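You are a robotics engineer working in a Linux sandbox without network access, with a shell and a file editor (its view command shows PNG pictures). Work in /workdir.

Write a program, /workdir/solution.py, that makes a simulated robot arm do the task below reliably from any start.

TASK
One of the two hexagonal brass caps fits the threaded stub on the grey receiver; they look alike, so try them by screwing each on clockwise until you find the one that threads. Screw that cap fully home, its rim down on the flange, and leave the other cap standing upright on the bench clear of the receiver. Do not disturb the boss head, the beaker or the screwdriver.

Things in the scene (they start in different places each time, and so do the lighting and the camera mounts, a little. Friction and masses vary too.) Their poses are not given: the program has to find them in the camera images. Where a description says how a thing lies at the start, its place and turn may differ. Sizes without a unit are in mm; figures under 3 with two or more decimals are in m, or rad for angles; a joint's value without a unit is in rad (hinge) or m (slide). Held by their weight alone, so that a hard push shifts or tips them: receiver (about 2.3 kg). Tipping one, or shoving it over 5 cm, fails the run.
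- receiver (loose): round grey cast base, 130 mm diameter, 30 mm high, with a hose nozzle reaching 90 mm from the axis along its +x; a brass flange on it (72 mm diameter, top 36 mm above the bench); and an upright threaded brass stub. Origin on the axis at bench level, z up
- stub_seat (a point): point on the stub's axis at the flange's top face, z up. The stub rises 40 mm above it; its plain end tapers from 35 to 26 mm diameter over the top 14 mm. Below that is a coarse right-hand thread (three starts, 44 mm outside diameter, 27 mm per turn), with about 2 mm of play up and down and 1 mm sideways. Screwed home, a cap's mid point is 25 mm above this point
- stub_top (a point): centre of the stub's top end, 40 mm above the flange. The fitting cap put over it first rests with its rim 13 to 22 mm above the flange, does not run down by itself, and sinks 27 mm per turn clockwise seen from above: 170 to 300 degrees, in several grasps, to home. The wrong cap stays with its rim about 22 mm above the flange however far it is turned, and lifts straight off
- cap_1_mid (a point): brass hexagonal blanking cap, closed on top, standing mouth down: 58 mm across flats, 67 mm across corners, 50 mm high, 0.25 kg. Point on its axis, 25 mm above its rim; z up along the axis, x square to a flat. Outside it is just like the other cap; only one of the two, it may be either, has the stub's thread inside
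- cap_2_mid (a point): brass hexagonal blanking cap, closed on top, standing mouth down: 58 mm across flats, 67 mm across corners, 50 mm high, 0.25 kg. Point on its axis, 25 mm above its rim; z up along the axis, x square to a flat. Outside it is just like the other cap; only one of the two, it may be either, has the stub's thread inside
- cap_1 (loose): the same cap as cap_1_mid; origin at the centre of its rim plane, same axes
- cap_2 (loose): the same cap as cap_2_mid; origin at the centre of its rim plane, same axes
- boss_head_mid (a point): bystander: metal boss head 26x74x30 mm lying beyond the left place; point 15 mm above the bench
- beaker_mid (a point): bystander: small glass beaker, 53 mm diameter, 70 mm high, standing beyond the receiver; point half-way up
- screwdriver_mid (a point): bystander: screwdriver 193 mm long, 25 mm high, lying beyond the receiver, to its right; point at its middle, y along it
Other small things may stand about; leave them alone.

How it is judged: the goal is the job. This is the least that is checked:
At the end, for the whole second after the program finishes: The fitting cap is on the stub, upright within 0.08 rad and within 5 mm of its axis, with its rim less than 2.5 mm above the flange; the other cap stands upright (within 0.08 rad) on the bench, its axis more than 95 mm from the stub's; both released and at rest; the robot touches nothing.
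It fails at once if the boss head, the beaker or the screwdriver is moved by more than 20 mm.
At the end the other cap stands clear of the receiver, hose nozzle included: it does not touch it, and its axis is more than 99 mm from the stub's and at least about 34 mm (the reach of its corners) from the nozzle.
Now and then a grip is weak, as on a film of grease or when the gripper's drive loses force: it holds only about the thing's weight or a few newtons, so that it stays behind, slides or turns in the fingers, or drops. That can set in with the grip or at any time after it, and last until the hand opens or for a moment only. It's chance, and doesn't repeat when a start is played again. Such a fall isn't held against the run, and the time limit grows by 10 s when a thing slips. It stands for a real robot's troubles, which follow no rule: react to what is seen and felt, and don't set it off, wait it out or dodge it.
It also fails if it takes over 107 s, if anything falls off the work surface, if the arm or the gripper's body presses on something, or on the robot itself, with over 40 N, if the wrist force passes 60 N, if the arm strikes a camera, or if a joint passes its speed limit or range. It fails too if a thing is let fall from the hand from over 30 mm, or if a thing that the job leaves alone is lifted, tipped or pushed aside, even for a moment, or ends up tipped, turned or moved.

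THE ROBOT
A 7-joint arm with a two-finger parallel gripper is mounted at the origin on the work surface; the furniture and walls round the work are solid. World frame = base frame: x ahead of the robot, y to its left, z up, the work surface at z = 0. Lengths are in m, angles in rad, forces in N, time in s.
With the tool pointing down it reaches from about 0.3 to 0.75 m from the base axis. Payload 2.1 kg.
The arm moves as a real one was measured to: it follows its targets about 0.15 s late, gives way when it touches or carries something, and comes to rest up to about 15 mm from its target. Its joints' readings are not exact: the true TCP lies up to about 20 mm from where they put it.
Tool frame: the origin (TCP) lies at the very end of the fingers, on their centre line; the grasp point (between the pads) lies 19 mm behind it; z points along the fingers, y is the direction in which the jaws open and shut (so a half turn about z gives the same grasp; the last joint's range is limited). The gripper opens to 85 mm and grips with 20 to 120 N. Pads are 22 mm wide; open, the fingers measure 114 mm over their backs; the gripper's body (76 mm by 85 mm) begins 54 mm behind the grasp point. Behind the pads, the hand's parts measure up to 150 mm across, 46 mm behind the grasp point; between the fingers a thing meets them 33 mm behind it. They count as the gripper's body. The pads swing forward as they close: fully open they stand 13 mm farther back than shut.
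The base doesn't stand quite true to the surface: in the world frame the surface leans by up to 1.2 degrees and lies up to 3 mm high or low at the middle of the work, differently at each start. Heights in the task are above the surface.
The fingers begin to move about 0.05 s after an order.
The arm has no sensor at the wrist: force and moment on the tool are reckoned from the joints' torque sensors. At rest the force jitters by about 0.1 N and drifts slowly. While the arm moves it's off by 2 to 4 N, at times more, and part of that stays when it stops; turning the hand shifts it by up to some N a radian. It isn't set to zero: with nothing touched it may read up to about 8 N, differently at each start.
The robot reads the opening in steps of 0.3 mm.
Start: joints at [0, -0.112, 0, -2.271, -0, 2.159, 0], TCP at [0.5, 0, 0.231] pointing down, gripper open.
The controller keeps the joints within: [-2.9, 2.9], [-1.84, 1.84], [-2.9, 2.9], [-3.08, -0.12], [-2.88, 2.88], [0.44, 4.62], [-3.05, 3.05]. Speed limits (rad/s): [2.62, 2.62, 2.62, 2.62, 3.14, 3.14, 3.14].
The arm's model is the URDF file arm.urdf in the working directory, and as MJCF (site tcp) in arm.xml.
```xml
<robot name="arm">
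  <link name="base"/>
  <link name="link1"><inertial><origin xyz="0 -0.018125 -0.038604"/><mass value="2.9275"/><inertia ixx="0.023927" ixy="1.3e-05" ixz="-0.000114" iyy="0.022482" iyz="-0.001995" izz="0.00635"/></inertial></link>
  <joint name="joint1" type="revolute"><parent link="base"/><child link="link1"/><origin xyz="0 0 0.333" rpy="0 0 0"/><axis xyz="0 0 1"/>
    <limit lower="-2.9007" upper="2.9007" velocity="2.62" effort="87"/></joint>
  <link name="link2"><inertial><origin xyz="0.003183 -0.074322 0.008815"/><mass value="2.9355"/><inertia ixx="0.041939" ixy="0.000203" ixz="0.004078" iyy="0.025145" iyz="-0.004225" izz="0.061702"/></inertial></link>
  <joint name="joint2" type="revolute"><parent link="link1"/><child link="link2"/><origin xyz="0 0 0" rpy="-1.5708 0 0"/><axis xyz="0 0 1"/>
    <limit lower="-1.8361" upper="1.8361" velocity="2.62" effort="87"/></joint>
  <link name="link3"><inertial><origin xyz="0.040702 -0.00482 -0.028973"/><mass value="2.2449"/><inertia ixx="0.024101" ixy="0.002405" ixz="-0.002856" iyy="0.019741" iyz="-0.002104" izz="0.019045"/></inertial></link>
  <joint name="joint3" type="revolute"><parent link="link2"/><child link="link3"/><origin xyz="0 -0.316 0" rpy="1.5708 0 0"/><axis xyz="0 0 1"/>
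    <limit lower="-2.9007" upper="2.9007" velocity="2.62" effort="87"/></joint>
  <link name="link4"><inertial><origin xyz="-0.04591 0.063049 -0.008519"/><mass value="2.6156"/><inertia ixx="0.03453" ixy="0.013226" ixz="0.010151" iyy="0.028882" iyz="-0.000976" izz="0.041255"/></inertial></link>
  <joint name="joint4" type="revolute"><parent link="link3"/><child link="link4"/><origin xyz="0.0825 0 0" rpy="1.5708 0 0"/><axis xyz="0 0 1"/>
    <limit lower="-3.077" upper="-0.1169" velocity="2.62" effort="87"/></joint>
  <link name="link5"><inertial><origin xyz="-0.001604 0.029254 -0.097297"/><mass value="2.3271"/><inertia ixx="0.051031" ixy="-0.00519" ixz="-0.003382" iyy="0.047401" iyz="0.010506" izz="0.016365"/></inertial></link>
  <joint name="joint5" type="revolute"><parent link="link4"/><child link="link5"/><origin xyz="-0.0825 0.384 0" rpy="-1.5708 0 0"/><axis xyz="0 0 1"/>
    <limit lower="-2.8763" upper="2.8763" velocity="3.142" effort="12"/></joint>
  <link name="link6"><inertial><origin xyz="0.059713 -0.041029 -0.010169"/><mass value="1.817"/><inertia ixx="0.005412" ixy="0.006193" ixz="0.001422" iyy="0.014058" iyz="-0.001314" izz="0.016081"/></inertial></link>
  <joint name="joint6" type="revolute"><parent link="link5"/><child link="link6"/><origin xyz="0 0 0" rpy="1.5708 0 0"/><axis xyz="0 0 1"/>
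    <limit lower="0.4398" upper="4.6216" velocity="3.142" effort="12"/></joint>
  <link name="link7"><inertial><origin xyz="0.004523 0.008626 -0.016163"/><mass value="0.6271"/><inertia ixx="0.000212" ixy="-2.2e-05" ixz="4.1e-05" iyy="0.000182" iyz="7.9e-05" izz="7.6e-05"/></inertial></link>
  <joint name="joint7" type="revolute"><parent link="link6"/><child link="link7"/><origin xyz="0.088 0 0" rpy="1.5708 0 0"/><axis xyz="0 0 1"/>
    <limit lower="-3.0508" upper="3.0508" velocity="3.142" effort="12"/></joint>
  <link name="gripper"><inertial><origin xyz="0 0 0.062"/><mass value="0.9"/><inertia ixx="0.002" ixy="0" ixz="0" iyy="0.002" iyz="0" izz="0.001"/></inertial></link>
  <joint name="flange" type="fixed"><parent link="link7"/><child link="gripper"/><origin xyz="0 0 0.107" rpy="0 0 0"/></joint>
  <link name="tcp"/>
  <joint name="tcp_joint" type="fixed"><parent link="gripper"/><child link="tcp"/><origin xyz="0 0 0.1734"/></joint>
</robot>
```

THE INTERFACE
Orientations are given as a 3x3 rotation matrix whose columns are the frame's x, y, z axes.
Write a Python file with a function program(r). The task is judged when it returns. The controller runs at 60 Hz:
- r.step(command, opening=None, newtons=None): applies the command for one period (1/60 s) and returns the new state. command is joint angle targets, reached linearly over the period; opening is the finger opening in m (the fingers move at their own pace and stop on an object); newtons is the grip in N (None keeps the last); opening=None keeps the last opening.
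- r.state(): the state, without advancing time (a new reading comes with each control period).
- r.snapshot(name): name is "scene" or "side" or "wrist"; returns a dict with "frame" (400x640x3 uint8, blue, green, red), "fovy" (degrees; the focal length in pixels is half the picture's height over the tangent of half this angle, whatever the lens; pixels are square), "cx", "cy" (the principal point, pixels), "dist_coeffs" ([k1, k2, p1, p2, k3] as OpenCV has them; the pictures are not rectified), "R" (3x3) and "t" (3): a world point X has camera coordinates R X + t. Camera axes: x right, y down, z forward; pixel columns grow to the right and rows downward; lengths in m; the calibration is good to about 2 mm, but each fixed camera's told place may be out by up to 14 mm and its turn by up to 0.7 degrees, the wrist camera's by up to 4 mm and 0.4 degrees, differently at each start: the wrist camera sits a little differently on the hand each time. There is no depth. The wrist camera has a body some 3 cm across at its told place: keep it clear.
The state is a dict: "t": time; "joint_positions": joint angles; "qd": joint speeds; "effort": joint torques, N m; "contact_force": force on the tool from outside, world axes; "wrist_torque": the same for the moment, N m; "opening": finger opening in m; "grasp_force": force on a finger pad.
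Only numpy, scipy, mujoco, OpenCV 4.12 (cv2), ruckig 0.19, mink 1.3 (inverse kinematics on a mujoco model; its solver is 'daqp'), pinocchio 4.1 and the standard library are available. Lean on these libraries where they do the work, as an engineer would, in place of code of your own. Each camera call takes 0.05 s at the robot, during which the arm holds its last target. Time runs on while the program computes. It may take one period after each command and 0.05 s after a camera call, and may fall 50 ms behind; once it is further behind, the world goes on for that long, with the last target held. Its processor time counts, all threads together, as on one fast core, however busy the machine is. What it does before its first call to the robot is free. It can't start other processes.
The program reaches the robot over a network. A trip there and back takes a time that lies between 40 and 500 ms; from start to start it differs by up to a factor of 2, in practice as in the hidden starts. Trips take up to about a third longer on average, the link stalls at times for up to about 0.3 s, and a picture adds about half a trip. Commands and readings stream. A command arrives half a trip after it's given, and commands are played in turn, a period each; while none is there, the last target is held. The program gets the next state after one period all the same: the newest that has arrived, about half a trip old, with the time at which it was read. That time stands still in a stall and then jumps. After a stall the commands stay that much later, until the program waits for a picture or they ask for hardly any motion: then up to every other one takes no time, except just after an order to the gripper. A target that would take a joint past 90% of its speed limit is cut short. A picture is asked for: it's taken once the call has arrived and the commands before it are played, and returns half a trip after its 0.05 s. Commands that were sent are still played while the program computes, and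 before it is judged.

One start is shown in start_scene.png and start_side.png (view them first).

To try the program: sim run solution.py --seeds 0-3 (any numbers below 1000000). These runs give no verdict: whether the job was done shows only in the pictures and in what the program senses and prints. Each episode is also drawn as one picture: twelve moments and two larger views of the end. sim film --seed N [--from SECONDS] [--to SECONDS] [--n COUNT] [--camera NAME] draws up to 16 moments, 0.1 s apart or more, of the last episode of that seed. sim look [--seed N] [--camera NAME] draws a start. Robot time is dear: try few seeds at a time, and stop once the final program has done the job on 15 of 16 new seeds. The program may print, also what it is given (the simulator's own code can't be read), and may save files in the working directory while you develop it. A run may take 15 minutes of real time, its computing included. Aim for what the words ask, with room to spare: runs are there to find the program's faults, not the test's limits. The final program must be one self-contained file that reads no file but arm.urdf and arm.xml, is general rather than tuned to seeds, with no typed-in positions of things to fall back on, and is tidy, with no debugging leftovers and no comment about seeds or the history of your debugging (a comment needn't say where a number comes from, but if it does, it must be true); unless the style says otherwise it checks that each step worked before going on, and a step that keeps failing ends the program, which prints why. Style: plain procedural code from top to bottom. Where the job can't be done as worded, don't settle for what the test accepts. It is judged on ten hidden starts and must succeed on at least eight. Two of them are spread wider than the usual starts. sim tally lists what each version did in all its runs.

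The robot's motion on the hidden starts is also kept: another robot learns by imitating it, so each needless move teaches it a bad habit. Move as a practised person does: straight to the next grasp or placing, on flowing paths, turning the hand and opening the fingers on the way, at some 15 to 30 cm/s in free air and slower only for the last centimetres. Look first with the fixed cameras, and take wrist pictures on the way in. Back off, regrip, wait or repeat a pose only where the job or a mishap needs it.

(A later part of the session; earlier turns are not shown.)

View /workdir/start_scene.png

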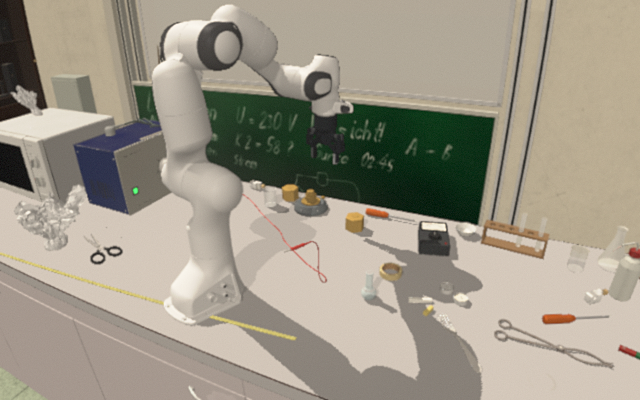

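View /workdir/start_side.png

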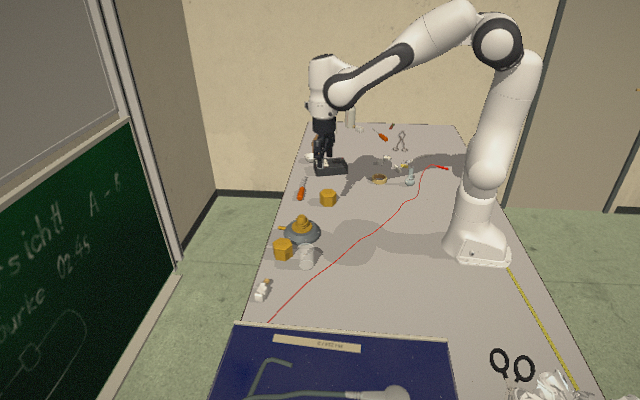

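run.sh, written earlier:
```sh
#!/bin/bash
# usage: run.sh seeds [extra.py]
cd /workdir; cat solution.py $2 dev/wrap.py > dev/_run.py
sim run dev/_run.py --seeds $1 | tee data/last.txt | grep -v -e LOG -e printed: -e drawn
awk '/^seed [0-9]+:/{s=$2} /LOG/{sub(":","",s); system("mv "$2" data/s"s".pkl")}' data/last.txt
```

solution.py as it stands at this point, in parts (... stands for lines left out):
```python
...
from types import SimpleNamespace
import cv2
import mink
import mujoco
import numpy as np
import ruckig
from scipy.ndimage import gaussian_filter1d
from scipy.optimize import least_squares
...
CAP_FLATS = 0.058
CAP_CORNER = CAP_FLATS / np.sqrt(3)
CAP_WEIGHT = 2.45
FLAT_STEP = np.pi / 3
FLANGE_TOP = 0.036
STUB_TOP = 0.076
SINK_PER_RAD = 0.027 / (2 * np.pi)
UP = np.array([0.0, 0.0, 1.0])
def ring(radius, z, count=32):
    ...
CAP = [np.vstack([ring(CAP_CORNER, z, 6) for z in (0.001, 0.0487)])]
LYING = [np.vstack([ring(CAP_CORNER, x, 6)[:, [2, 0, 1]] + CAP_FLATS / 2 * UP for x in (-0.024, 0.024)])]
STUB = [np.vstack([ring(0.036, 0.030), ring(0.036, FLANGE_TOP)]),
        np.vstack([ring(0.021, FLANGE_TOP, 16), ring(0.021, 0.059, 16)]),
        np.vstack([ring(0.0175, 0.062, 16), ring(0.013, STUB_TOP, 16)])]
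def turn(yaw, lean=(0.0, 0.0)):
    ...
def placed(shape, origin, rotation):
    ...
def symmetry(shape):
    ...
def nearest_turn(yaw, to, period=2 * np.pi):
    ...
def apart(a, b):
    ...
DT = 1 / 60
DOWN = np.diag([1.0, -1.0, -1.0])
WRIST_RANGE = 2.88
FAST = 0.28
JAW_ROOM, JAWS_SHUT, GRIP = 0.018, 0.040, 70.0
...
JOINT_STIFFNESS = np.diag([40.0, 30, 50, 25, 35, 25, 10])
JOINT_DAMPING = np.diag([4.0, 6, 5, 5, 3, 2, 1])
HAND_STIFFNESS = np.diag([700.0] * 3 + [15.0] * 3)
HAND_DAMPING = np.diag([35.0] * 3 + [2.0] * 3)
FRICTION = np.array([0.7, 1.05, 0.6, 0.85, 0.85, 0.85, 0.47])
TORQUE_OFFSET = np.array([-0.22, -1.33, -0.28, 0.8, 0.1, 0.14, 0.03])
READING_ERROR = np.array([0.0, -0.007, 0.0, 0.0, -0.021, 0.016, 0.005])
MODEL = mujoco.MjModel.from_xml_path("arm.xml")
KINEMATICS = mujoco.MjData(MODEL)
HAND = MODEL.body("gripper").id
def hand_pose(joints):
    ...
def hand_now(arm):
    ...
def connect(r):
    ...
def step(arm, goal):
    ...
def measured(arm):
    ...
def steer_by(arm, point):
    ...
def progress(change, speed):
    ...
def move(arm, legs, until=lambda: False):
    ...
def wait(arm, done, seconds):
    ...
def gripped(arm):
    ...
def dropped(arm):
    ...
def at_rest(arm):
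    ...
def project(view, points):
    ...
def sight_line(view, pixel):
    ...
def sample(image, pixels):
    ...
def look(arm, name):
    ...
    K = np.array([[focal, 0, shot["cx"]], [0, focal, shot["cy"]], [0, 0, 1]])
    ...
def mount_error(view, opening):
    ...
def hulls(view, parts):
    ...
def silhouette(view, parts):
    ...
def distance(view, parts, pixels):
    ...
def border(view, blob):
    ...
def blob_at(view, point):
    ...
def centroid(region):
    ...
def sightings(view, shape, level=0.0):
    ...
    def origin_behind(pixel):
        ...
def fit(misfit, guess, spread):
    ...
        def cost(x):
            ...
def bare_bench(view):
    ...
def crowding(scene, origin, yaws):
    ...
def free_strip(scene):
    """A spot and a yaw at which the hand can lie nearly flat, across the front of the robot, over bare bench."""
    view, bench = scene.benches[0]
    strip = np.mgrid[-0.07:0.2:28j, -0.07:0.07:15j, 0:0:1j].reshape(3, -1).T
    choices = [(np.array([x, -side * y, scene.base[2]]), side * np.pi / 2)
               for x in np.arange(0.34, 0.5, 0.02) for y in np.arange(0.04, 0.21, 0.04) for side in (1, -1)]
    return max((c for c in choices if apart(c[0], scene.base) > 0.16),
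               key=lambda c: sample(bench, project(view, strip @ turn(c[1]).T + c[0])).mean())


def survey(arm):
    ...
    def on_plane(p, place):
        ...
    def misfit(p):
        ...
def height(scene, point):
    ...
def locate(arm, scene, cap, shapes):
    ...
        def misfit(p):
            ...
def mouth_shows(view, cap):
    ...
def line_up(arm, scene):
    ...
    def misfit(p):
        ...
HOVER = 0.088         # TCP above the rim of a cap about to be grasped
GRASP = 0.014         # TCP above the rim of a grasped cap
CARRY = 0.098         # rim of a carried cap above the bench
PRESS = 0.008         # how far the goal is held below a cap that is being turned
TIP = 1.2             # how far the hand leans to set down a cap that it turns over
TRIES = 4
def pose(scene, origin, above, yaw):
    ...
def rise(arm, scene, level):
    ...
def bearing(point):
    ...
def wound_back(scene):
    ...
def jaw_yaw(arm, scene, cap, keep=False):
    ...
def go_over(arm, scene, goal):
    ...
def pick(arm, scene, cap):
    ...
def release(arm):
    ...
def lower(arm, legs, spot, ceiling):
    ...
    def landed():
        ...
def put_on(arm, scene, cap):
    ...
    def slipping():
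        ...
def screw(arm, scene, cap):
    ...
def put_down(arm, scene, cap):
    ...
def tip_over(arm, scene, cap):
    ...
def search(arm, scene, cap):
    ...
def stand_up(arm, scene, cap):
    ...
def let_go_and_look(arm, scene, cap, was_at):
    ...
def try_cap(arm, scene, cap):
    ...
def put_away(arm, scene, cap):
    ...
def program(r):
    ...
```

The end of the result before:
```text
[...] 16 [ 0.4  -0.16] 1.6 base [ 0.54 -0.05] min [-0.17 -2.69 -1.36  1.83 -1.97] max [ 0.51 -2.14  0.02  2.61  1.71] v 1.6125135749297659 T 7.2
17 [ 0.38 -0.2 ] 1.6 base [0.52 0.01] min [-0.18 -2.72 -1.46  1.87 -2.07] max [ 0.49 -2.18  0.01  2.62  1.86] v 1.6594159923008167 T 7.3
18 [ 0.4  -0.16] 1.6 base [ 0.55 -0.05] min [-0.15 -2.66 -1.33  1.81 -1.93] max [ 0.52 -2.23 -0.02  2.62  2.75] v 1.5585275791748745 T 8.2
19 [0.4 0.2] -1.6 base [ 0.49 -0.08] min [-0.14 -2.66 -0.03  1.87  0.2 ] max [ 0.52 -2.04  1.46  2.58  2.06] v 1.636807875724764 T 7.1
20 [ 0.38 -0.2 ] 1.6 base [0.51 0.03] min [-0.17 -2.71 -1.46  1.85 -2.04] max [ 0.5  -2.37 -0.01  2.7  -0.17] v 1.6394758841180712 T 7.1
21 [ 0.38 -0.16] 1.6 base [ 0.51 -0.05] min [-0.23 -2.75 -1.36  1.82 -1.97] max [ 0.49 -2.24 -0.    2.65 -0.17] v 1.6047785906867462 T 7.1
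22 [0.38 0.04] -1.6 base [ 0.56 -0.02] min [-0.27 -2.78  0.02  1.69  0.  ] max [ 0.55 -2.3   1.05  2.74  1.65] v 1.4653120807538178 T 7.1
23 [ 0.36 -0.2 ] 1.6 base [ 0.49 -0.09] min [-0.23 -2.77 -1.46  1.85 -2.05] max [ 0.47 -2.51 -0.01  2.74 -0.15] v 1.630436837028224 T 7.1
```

```bash
cd /workdir; sed -i 's/np.mgrid\[-0.07:0.2:28j, -0.07:0.07:15j/np.mgrid[-0.07:0.3:30j, -0.07:0.07:15j/' solution.py; time dev/run.sh 8-11 dev/drop.py | grep -v -e survey
```

```text
seed 8: ran (37.17 s, 1.23 s of it while the program computed)
  peaks (forces smoothed over 0.04 s; joint_speed as a share of its limit): {'wrist_N': 56.49, 'joint_speed': 0.75}
    locate C [-0.368  -0.5289  3.0342] h 3.0 gap -33.0 off 146.1 share 1.00 [-1.6558  3.1972] 2.8
    grasp [ 0.0712  0.     13.9694] 0.057330000000000006 4.05
    INJECT at 44 mm 5.1167
    locate C [  -5.9142    9.4831 -107.4507] h -7.6 gap -43.6 off 1.8 share 0.99 [0.1751 0.2913] 6.5
    locate C [ 0.0961  2.9469 -4.0472] h -11.6 gap -47.6 off 3.4 share 0.99 [ 0.2816 -0.0271] 7.8
    mouth [0.021  0.1932 0.3057 0.385 ]
    The cap has fallen over: turning it.
    locate C [ 1.0476 -0.6231  1.8234] h -9.8 gap -45.8 off 2.1 share 1.00 [0.1322 0.0639] 8.6333
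    locate C [ 0.4489 -3.537   0.3149] h -9.5 gap -45.5 off 2.6 share 1.00 [0.2585 0.1369] 12.35
    locate C [ 0.0693  1.6784 -0.6183] h -10.1 gap -46.1 off 2.6 share 0.96 [0.1134 0.1867] 13.1667
    mouth [0.035  0.2579 0.3322 0.3703]
    The cap has fallen over: turning it.
    locate C [4.7674 3.7606 1.0179] h -9.1 gap -45.1 off 4.2 share 0.99 [ 0.0857 -0.0656] 14.6083
    locate C [ 1.5015 -2.3089 -0.104 ] h -9.2 gap -45.2 off 2.1 share 1.00 [ 0.1677 -0.1263] 18.1167
    locate C [-2.1563  1.2925 -1.6617] h -10.9 gap -46.9 off 3.5 share 0.98 [ 0.2344 -0.1416] 18.8333
    mouth [0.0422 0.2414 0.3192 0.4035]
    The cap has fallen over: turning it.
    locate C [-3.3014 -1.9041 -1.5794] h -12.4 gap -48.4 off 3.6 share 0.99 [0.294 0.051] 20.0917
    locate C [-0.9254 -1.6333  1.1778] h -9.7 gap -45.7 off 2.0 share 0.99 [0.0983 0.1678] 20.0917
    locate C [ 2.1877  1.2664 -1.555 ] h -11.3 gap -47.3 off 2.9 share 0.98 [ 0.2159 -0.1232] 23.8083
    locate C [-0.3536  0.2733 -0.3471] h -11.6 gap -47.6 off 3.4 share 0.99 [ 0.2302 -0.1411] 24.8
    mouth [0.0377 0.2788 0.3409 0.4317]
    The cap has fallen over: turning it.
    locate C [-2.4872 -2.3299  1.8462] h -9.7 gap -45.7 off 2.3 share 1.00 [0.0955 0.1541] 26.275
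    locate C [ 1.6069 -4.0823  1.1487] h -8.6 gap -44.6 off 2.2 share 0.98 [0.1081 0.1989] 29.675
    locate C [-1.5243  1.021  -3.535 ] h -12.1 gap -48.1 off 3.7 share 0.96 [0.1049 0.2292] 30.4167
    locate C [1.1643 1.5809 0.6211] h -8.0 gap -44.0 off 1.3 share 0.96 [0.1538 0.1072] 30.4167
    mouth [0.0258 0.2102 0.3019 0.3559]
    The cap has fallen over: turning it.
    locate C [-2.3236  1.6872 -5.0272] h -13.0 gap -49.0 off 4.2 share 0.98 [0.2637 0.0319] 31.5917
    locate C [-1.2285  2.3252 -3.8995] h -11.9 gap -47.9 off 3.7 share 0.99 [0.1607 0.0669] 31.5917
    grasp [ 2.3945 -0.     42.8268] 0.055419 33.1833
    tip [0.38   0.2    0.0003] -1.5707963267948966 [ 0.4368 -0.0883  0.0358] 0.041223 33.8833
    locate C [ -7.2771  -2.8196 -41.8085] h -6.3 gap -42.3 off 0.9 share 0.99 [0.2416 0.1138] 35.725
    Stopped: a fallen cap could not be stood up.
seed 9: ran (39.38 s, 1.49 s of it while the program computed)
  peaks (forces smoothed over 0.04 s; joint_speed as a share of its limit): {'wrist_N': 37.4, 'joint_speed': 0.68}
    locate C [-1.3043 -0.9586  1.8923] h 1.9 gap -34.1 off 182.6 share 1.00 [-0.0158 -0.6289] 2.7
    grasp [-1.3279  0.     14.5492] 0.057057000000000004 4.0
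    INJECT at 32 mm 5.95
    locate C [  -5.3038  -10.063  -106.0572] h -6.2 gap -42.2 off 0.9 share 0.97 [0.0419 0.3269] 7.6917
    locate C [-0.9092  3.1259 -3.891 ] h -10.1 gap -46.1 off 2.8 share 0.99 [0.1736 0.1375] 9.025
    mouth [0.0523 0.285  0.5073 0.5557]
    The cap has fallen over: turning it.
    locate C [-0.6408  0.0062 -1.8521] h -11.9 gap -47.9 off 3.1 share 0.97 [0.131  0.1745] 9.9583
    locate C [ 2.1525 -1.0987  1.9516] h -10.0 gap -46.0 off 2.3 share 0.99 [0.1643 0.1991] 13.525
    locate C [0.6672 0.7298 0.0283] h -9.9 gap -45.9 off 2.1 share 0.99 [0.1514 0.1104] 14.5
    mouth [0.4106 0.4231 0.5409 0.5901]
    The cap has fallen over: turning it.
    locate C [ 0.3865  0.8125 -0.3633] h -10.3 gap -46.3 off 2.2 share 0.97 [0.1227 0.1638] 15.6583
    locate C [ 0.8986 -1.1145  0.937 ] h -9.3 gap -45.3 off 2.2 share 0.99 [0.1279 0.2012] 19.325
    locate C [-1.4738 -1.357  -2.6836] h -12.1 gap -48.1 off 3.4 share 1.00 [0.0783 0.2074] 20.4083
    locate C [0.3534 0.1027 0.1014] h -9.2 gap -45.2 off 2.0 share 0.99 [0.0616 0.1644] 20.4083
    mouth [0.2956 0.4061 0.5105 0.5692]
    The cap has fallen over: turning it.
    locate C [3.6965 0.1802 0.4411] h -8.7 gap -44.7 off 1.0 share 0.94 [ 0.1624 -0.0685] 22.325
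    locate C [ 2.5484  0.1394 -0.4828] h -9.2 gap -45.2 off 1.6 share 0.99 [ 0.1882 -0.2106] 25.7417
    locate C [-2.9536  0.901  -2.0002] h -11.2 gap -47.2 off 2.9 share 0.99 [ 0.2615 -0.0187] 27.1167
    mouth [0.0217 0.191  0.324  0.579 ]
    The cap has fallen over: turning it.
    locate C [ 1.2152  1.7527 -2.0108] h -13.2 gap -49.2 off 4.0 share 0.93 [ 0.2188 -0.0665] 28.2417
    locate C [ 3.7445 -0.2769  1.6722] h -9.5 gap -45.5 off 2.4 share 0.94 [0.2499 0.1718] 28.2417
    locate C [ 2.1227 -0.8186 -0.3317] h -9.8 gap -45.8 off 2.0 share 0.98 [ 0.204  -0.1696] 31.9167
    locate C [-0.3722  0.2586  0.7957] h -9.0 gap -45.0 off 2.1 share 0.97 [0.1994 0.0056] 33.1417
    mouth [0.0312 0.2365 0.3137 0.4991]
    The cap has fallen over: turning it.
    locate C [-0.0106  1.3115 -2.0637] h -11.1 gap -47.1 off 3.2 share 0.99 [ 0.2027 -0.1549] 34.25
    locate C [ 2.7473 -3.2679  4.3138] h -6.7 gap -42.7 off 1.3 share 0.96 [ 0.119  -0.0628] 37.8583
    Stopped: a fallen cap could not be stood up.
seed 10: ran (37.04 s, 2.03 s of it while the program computed)
  peaks (forces smoothed over 0.04 s; joint_speed as a share of its limit): {'wrist_N': 43.26, 'joint_speed': 0.7}
    locate C [-0.6383  0.7856  1.8245] h 1.8 gap -34.2 off 153.3 share 1.00 [ 1.1144 -0.4275] 2.6
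    grasp [-1.2323 -0.     14.6343] 0.057057000000000004 3.8417
    INJECT at 103 mm 4.8
    locate C [   2.2036  -32.592  -105.1179] h -4.8 gap -40.8 off 1.1 share 0.93 [0.014  0.3471] 6.9417
    locate C [-0.3945  2.6135 -7.206 ] h -12.0 gap -48.0 off 3.2 share 1.00 [0.1563 0.1145] 8.2333
    locate C [-0.3813  2.4464 -6.8907] h -11.7 gap -47.7 off 3.1 share 1.00 [0.1782 0.166 ] 8.2333
    mouth [0.0373 0.1939 0.2282 0.3833]
    The cap has fallen over: turning it.
    locate C [-1.3477 -1.2384  0.0975] h -11.6 gap -47.6 off 3.2 share 0.98 [0.073  0.1627] 9.4333
    locate C [2.2717 0.9071 0.6038] h -11.0 gap -47.0 off 2.9 share 1.00 [0.2478 0.0736] 12.9583
    locate C [ 1.6838  0.8282 -0.6832] h -11.7 gap -47.7 off 2.9 share 1.00 [0.2373 0.0349] 14.125
    mouth [0.0282 0.1863 0.2512 0.4649]
    The cap has fallen over: turning it.
    locate C [-2.6027 -0.3837 -0.8832] h -12.6 gap -48.6 off 3.8 share 0.97 [0.1695 0.1171] 15.1833
    locate C [-1.5979  0.462  -1.672 ] h -13.3 gap -49.3 off 3.9 share 1.00 [0.1225 0.1422] 15.1833
    locate C [-1.6657 -0.3731 -0.1753] h -11.8 gap -47.8 off 3.2 share 0.99 [0.215  0.1579] 15.1833
    locate C [ 1.6604 -0.6549  1.7009] h -10.1 gap -46.1 off 2.4 share 0.99 [0.2184 0.143 ] 18.8167
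    locate C [ 0.2962  0.9608 -0.7496] h -10.9 gap -46.9 off 3.0 share 0.98 [0.1904 0.0457] 19.9
    mouth [0.036  0.1751 0.2184 0.4441]
    The cap has fallen over: turning it.
    locate C [-0.7348  1.8    -4.768 ] h -15.6 gap -51.6 off 4.8 share 1.00 [0.1646 0.0599] 20.7167
    locate C [-2.5921  1.2882 -5.0775] h -16.0 gap -52.0 off 5.8 share 0.99 [0.2091 0.1357] 20.7167
    locate C [1.1153 0.3651 0.1695] h -10.7 gap -46.7 off 2.6 share 0.99 [0.2953 0.027 ] 20.7167
    locate C [ 1.9383  0.5235 -0.6454] h -11.3 gap -47.3 off 2.8 share 0.99 [ 0.2461 -0.0488] 24.4417
    locate C [ 0.9928  0.3733 -0.3273] h -11.6 gap -47.6 off 3.2 share 0.99 [ 0.2011 -0.0765] 25.2333
    mouth [0.0298 0.1606 0.3531 0.4545]
    The cap has fallen over: turning it.
    locate C [-3.5088 -0.3763 -0.2768] h -11.9 gap -47.9 off 3.6 share 0.96 [0.2117 0.0786] 26.6833
    locate C [2.6092 0.1081 1.1797] h -10.7 gap -46.7 off 2.7 share 1.00 [0.2288 0.1049] 30.2
    locate C [ 0.4337 -0.1808  0.8936] h -9.9 gap -45.9 off 2.3 share 0.98 [0.2187 0.0559] 31.0917
    mouth [0.0374 0.181  0.2406 0.4473]
    The cap has fallen over: turning it.
    locate C [ 0.1553  1.8462 -3.8758] h -13.7 gap -49.7 off 3.9 share 0.99 [0.1903 0.0292] 31.8917
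    locate C [-0.205   2.6303 -4.7013] h -14.6 gap -50.6 off 4.7 share 1.00 [0.2038 0.0816] 31.8917
    locate C [-0.668   0.9578 -2.3555] h -12.2 gap -48.2 off 3.5 share 1.00 [0.2674 0.0981] 31.8917
    locate C [-0.7248  0.6932 -1.2092] h -11.1 gap -47.1 off 3.3 share 0.99 [0.1863 0.2258] 31.8917
    locate C [ 2.329  -0.3079  1.6941] h -9.4 gap -45.4 off 2.0 share 1.00 [0.2517 0.0728] 35.5417
    Stopped: a fallen cap could not be stood up.
seed 11: ran (29.04 s, 0.28 s of it while the program computed)
  peaks (forces smoothed over 0.04 s; joint_speed as a share of its limit): {'wrist_N': 12.65, 'joint_speed': 0.72}
    locate C [-1.1422 -1.2777  2.6996] h 2.7 gap -33.3 off 158.3 share 1.00 [-0.676   0.1741] 2.6417
    grasp [ 0.2851 -0.     14.8928] 0.057057000000000004 3.9333
    INJECT at 29 mm 5.275
    locate C [ -8.7379  36.1671 -37.3732] h 59.3 gap 23.3 off 0.8 share 0.99 [-1.4955  0.4323] 6.9833
    The cap is not home: taking a fresh grip.
    locate C [-0.1866  0.0234  0.0627] h 59.3 gap 23.3 off 0.8 share 0.99 [-0.5632  0.3034] 8.05
    grasp [-0.9762  0.     13.5821] 0.057330000000000006 9.3167
    screw wrong gap 23.4 turned 131 11.0833
    This cap does not thread: putting it back.
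    down [ 0.9227 -0.5256  0.2467] [ 0.8436 -0.5231  8.2463] 13.65
    locate C [-2.0799 -0.661  -0.3235] h -0.3 gap -36.3 off 284.0 share 1.00 [ 0.4708 -0.454 ] 16.925
    grasp [-1.248   0.     14.1632] 0.057330000000000006 18.1833
    line_up [-1.248   0.     14.1632] [-1.4306  0.3299 14.7615  2.1511] [ 0.1555 -0.0585  0.5681] share 1.00 20.5667
    rest 22.1 [-0.7765  0.5552  7.3008] 21.8
    screw down gap 1.0 turned 305 26.0083
    locate C [-0.3668  0.1169 -0.3616] h 36.7 gap 0.7 off 1.3 share 0.99 [ 0.3087 -0.0658] 27.55
    The fitting cap is screwed home.
4 run

real	2m45.011s
user	0m0.106s
sys	0m0.081s
```

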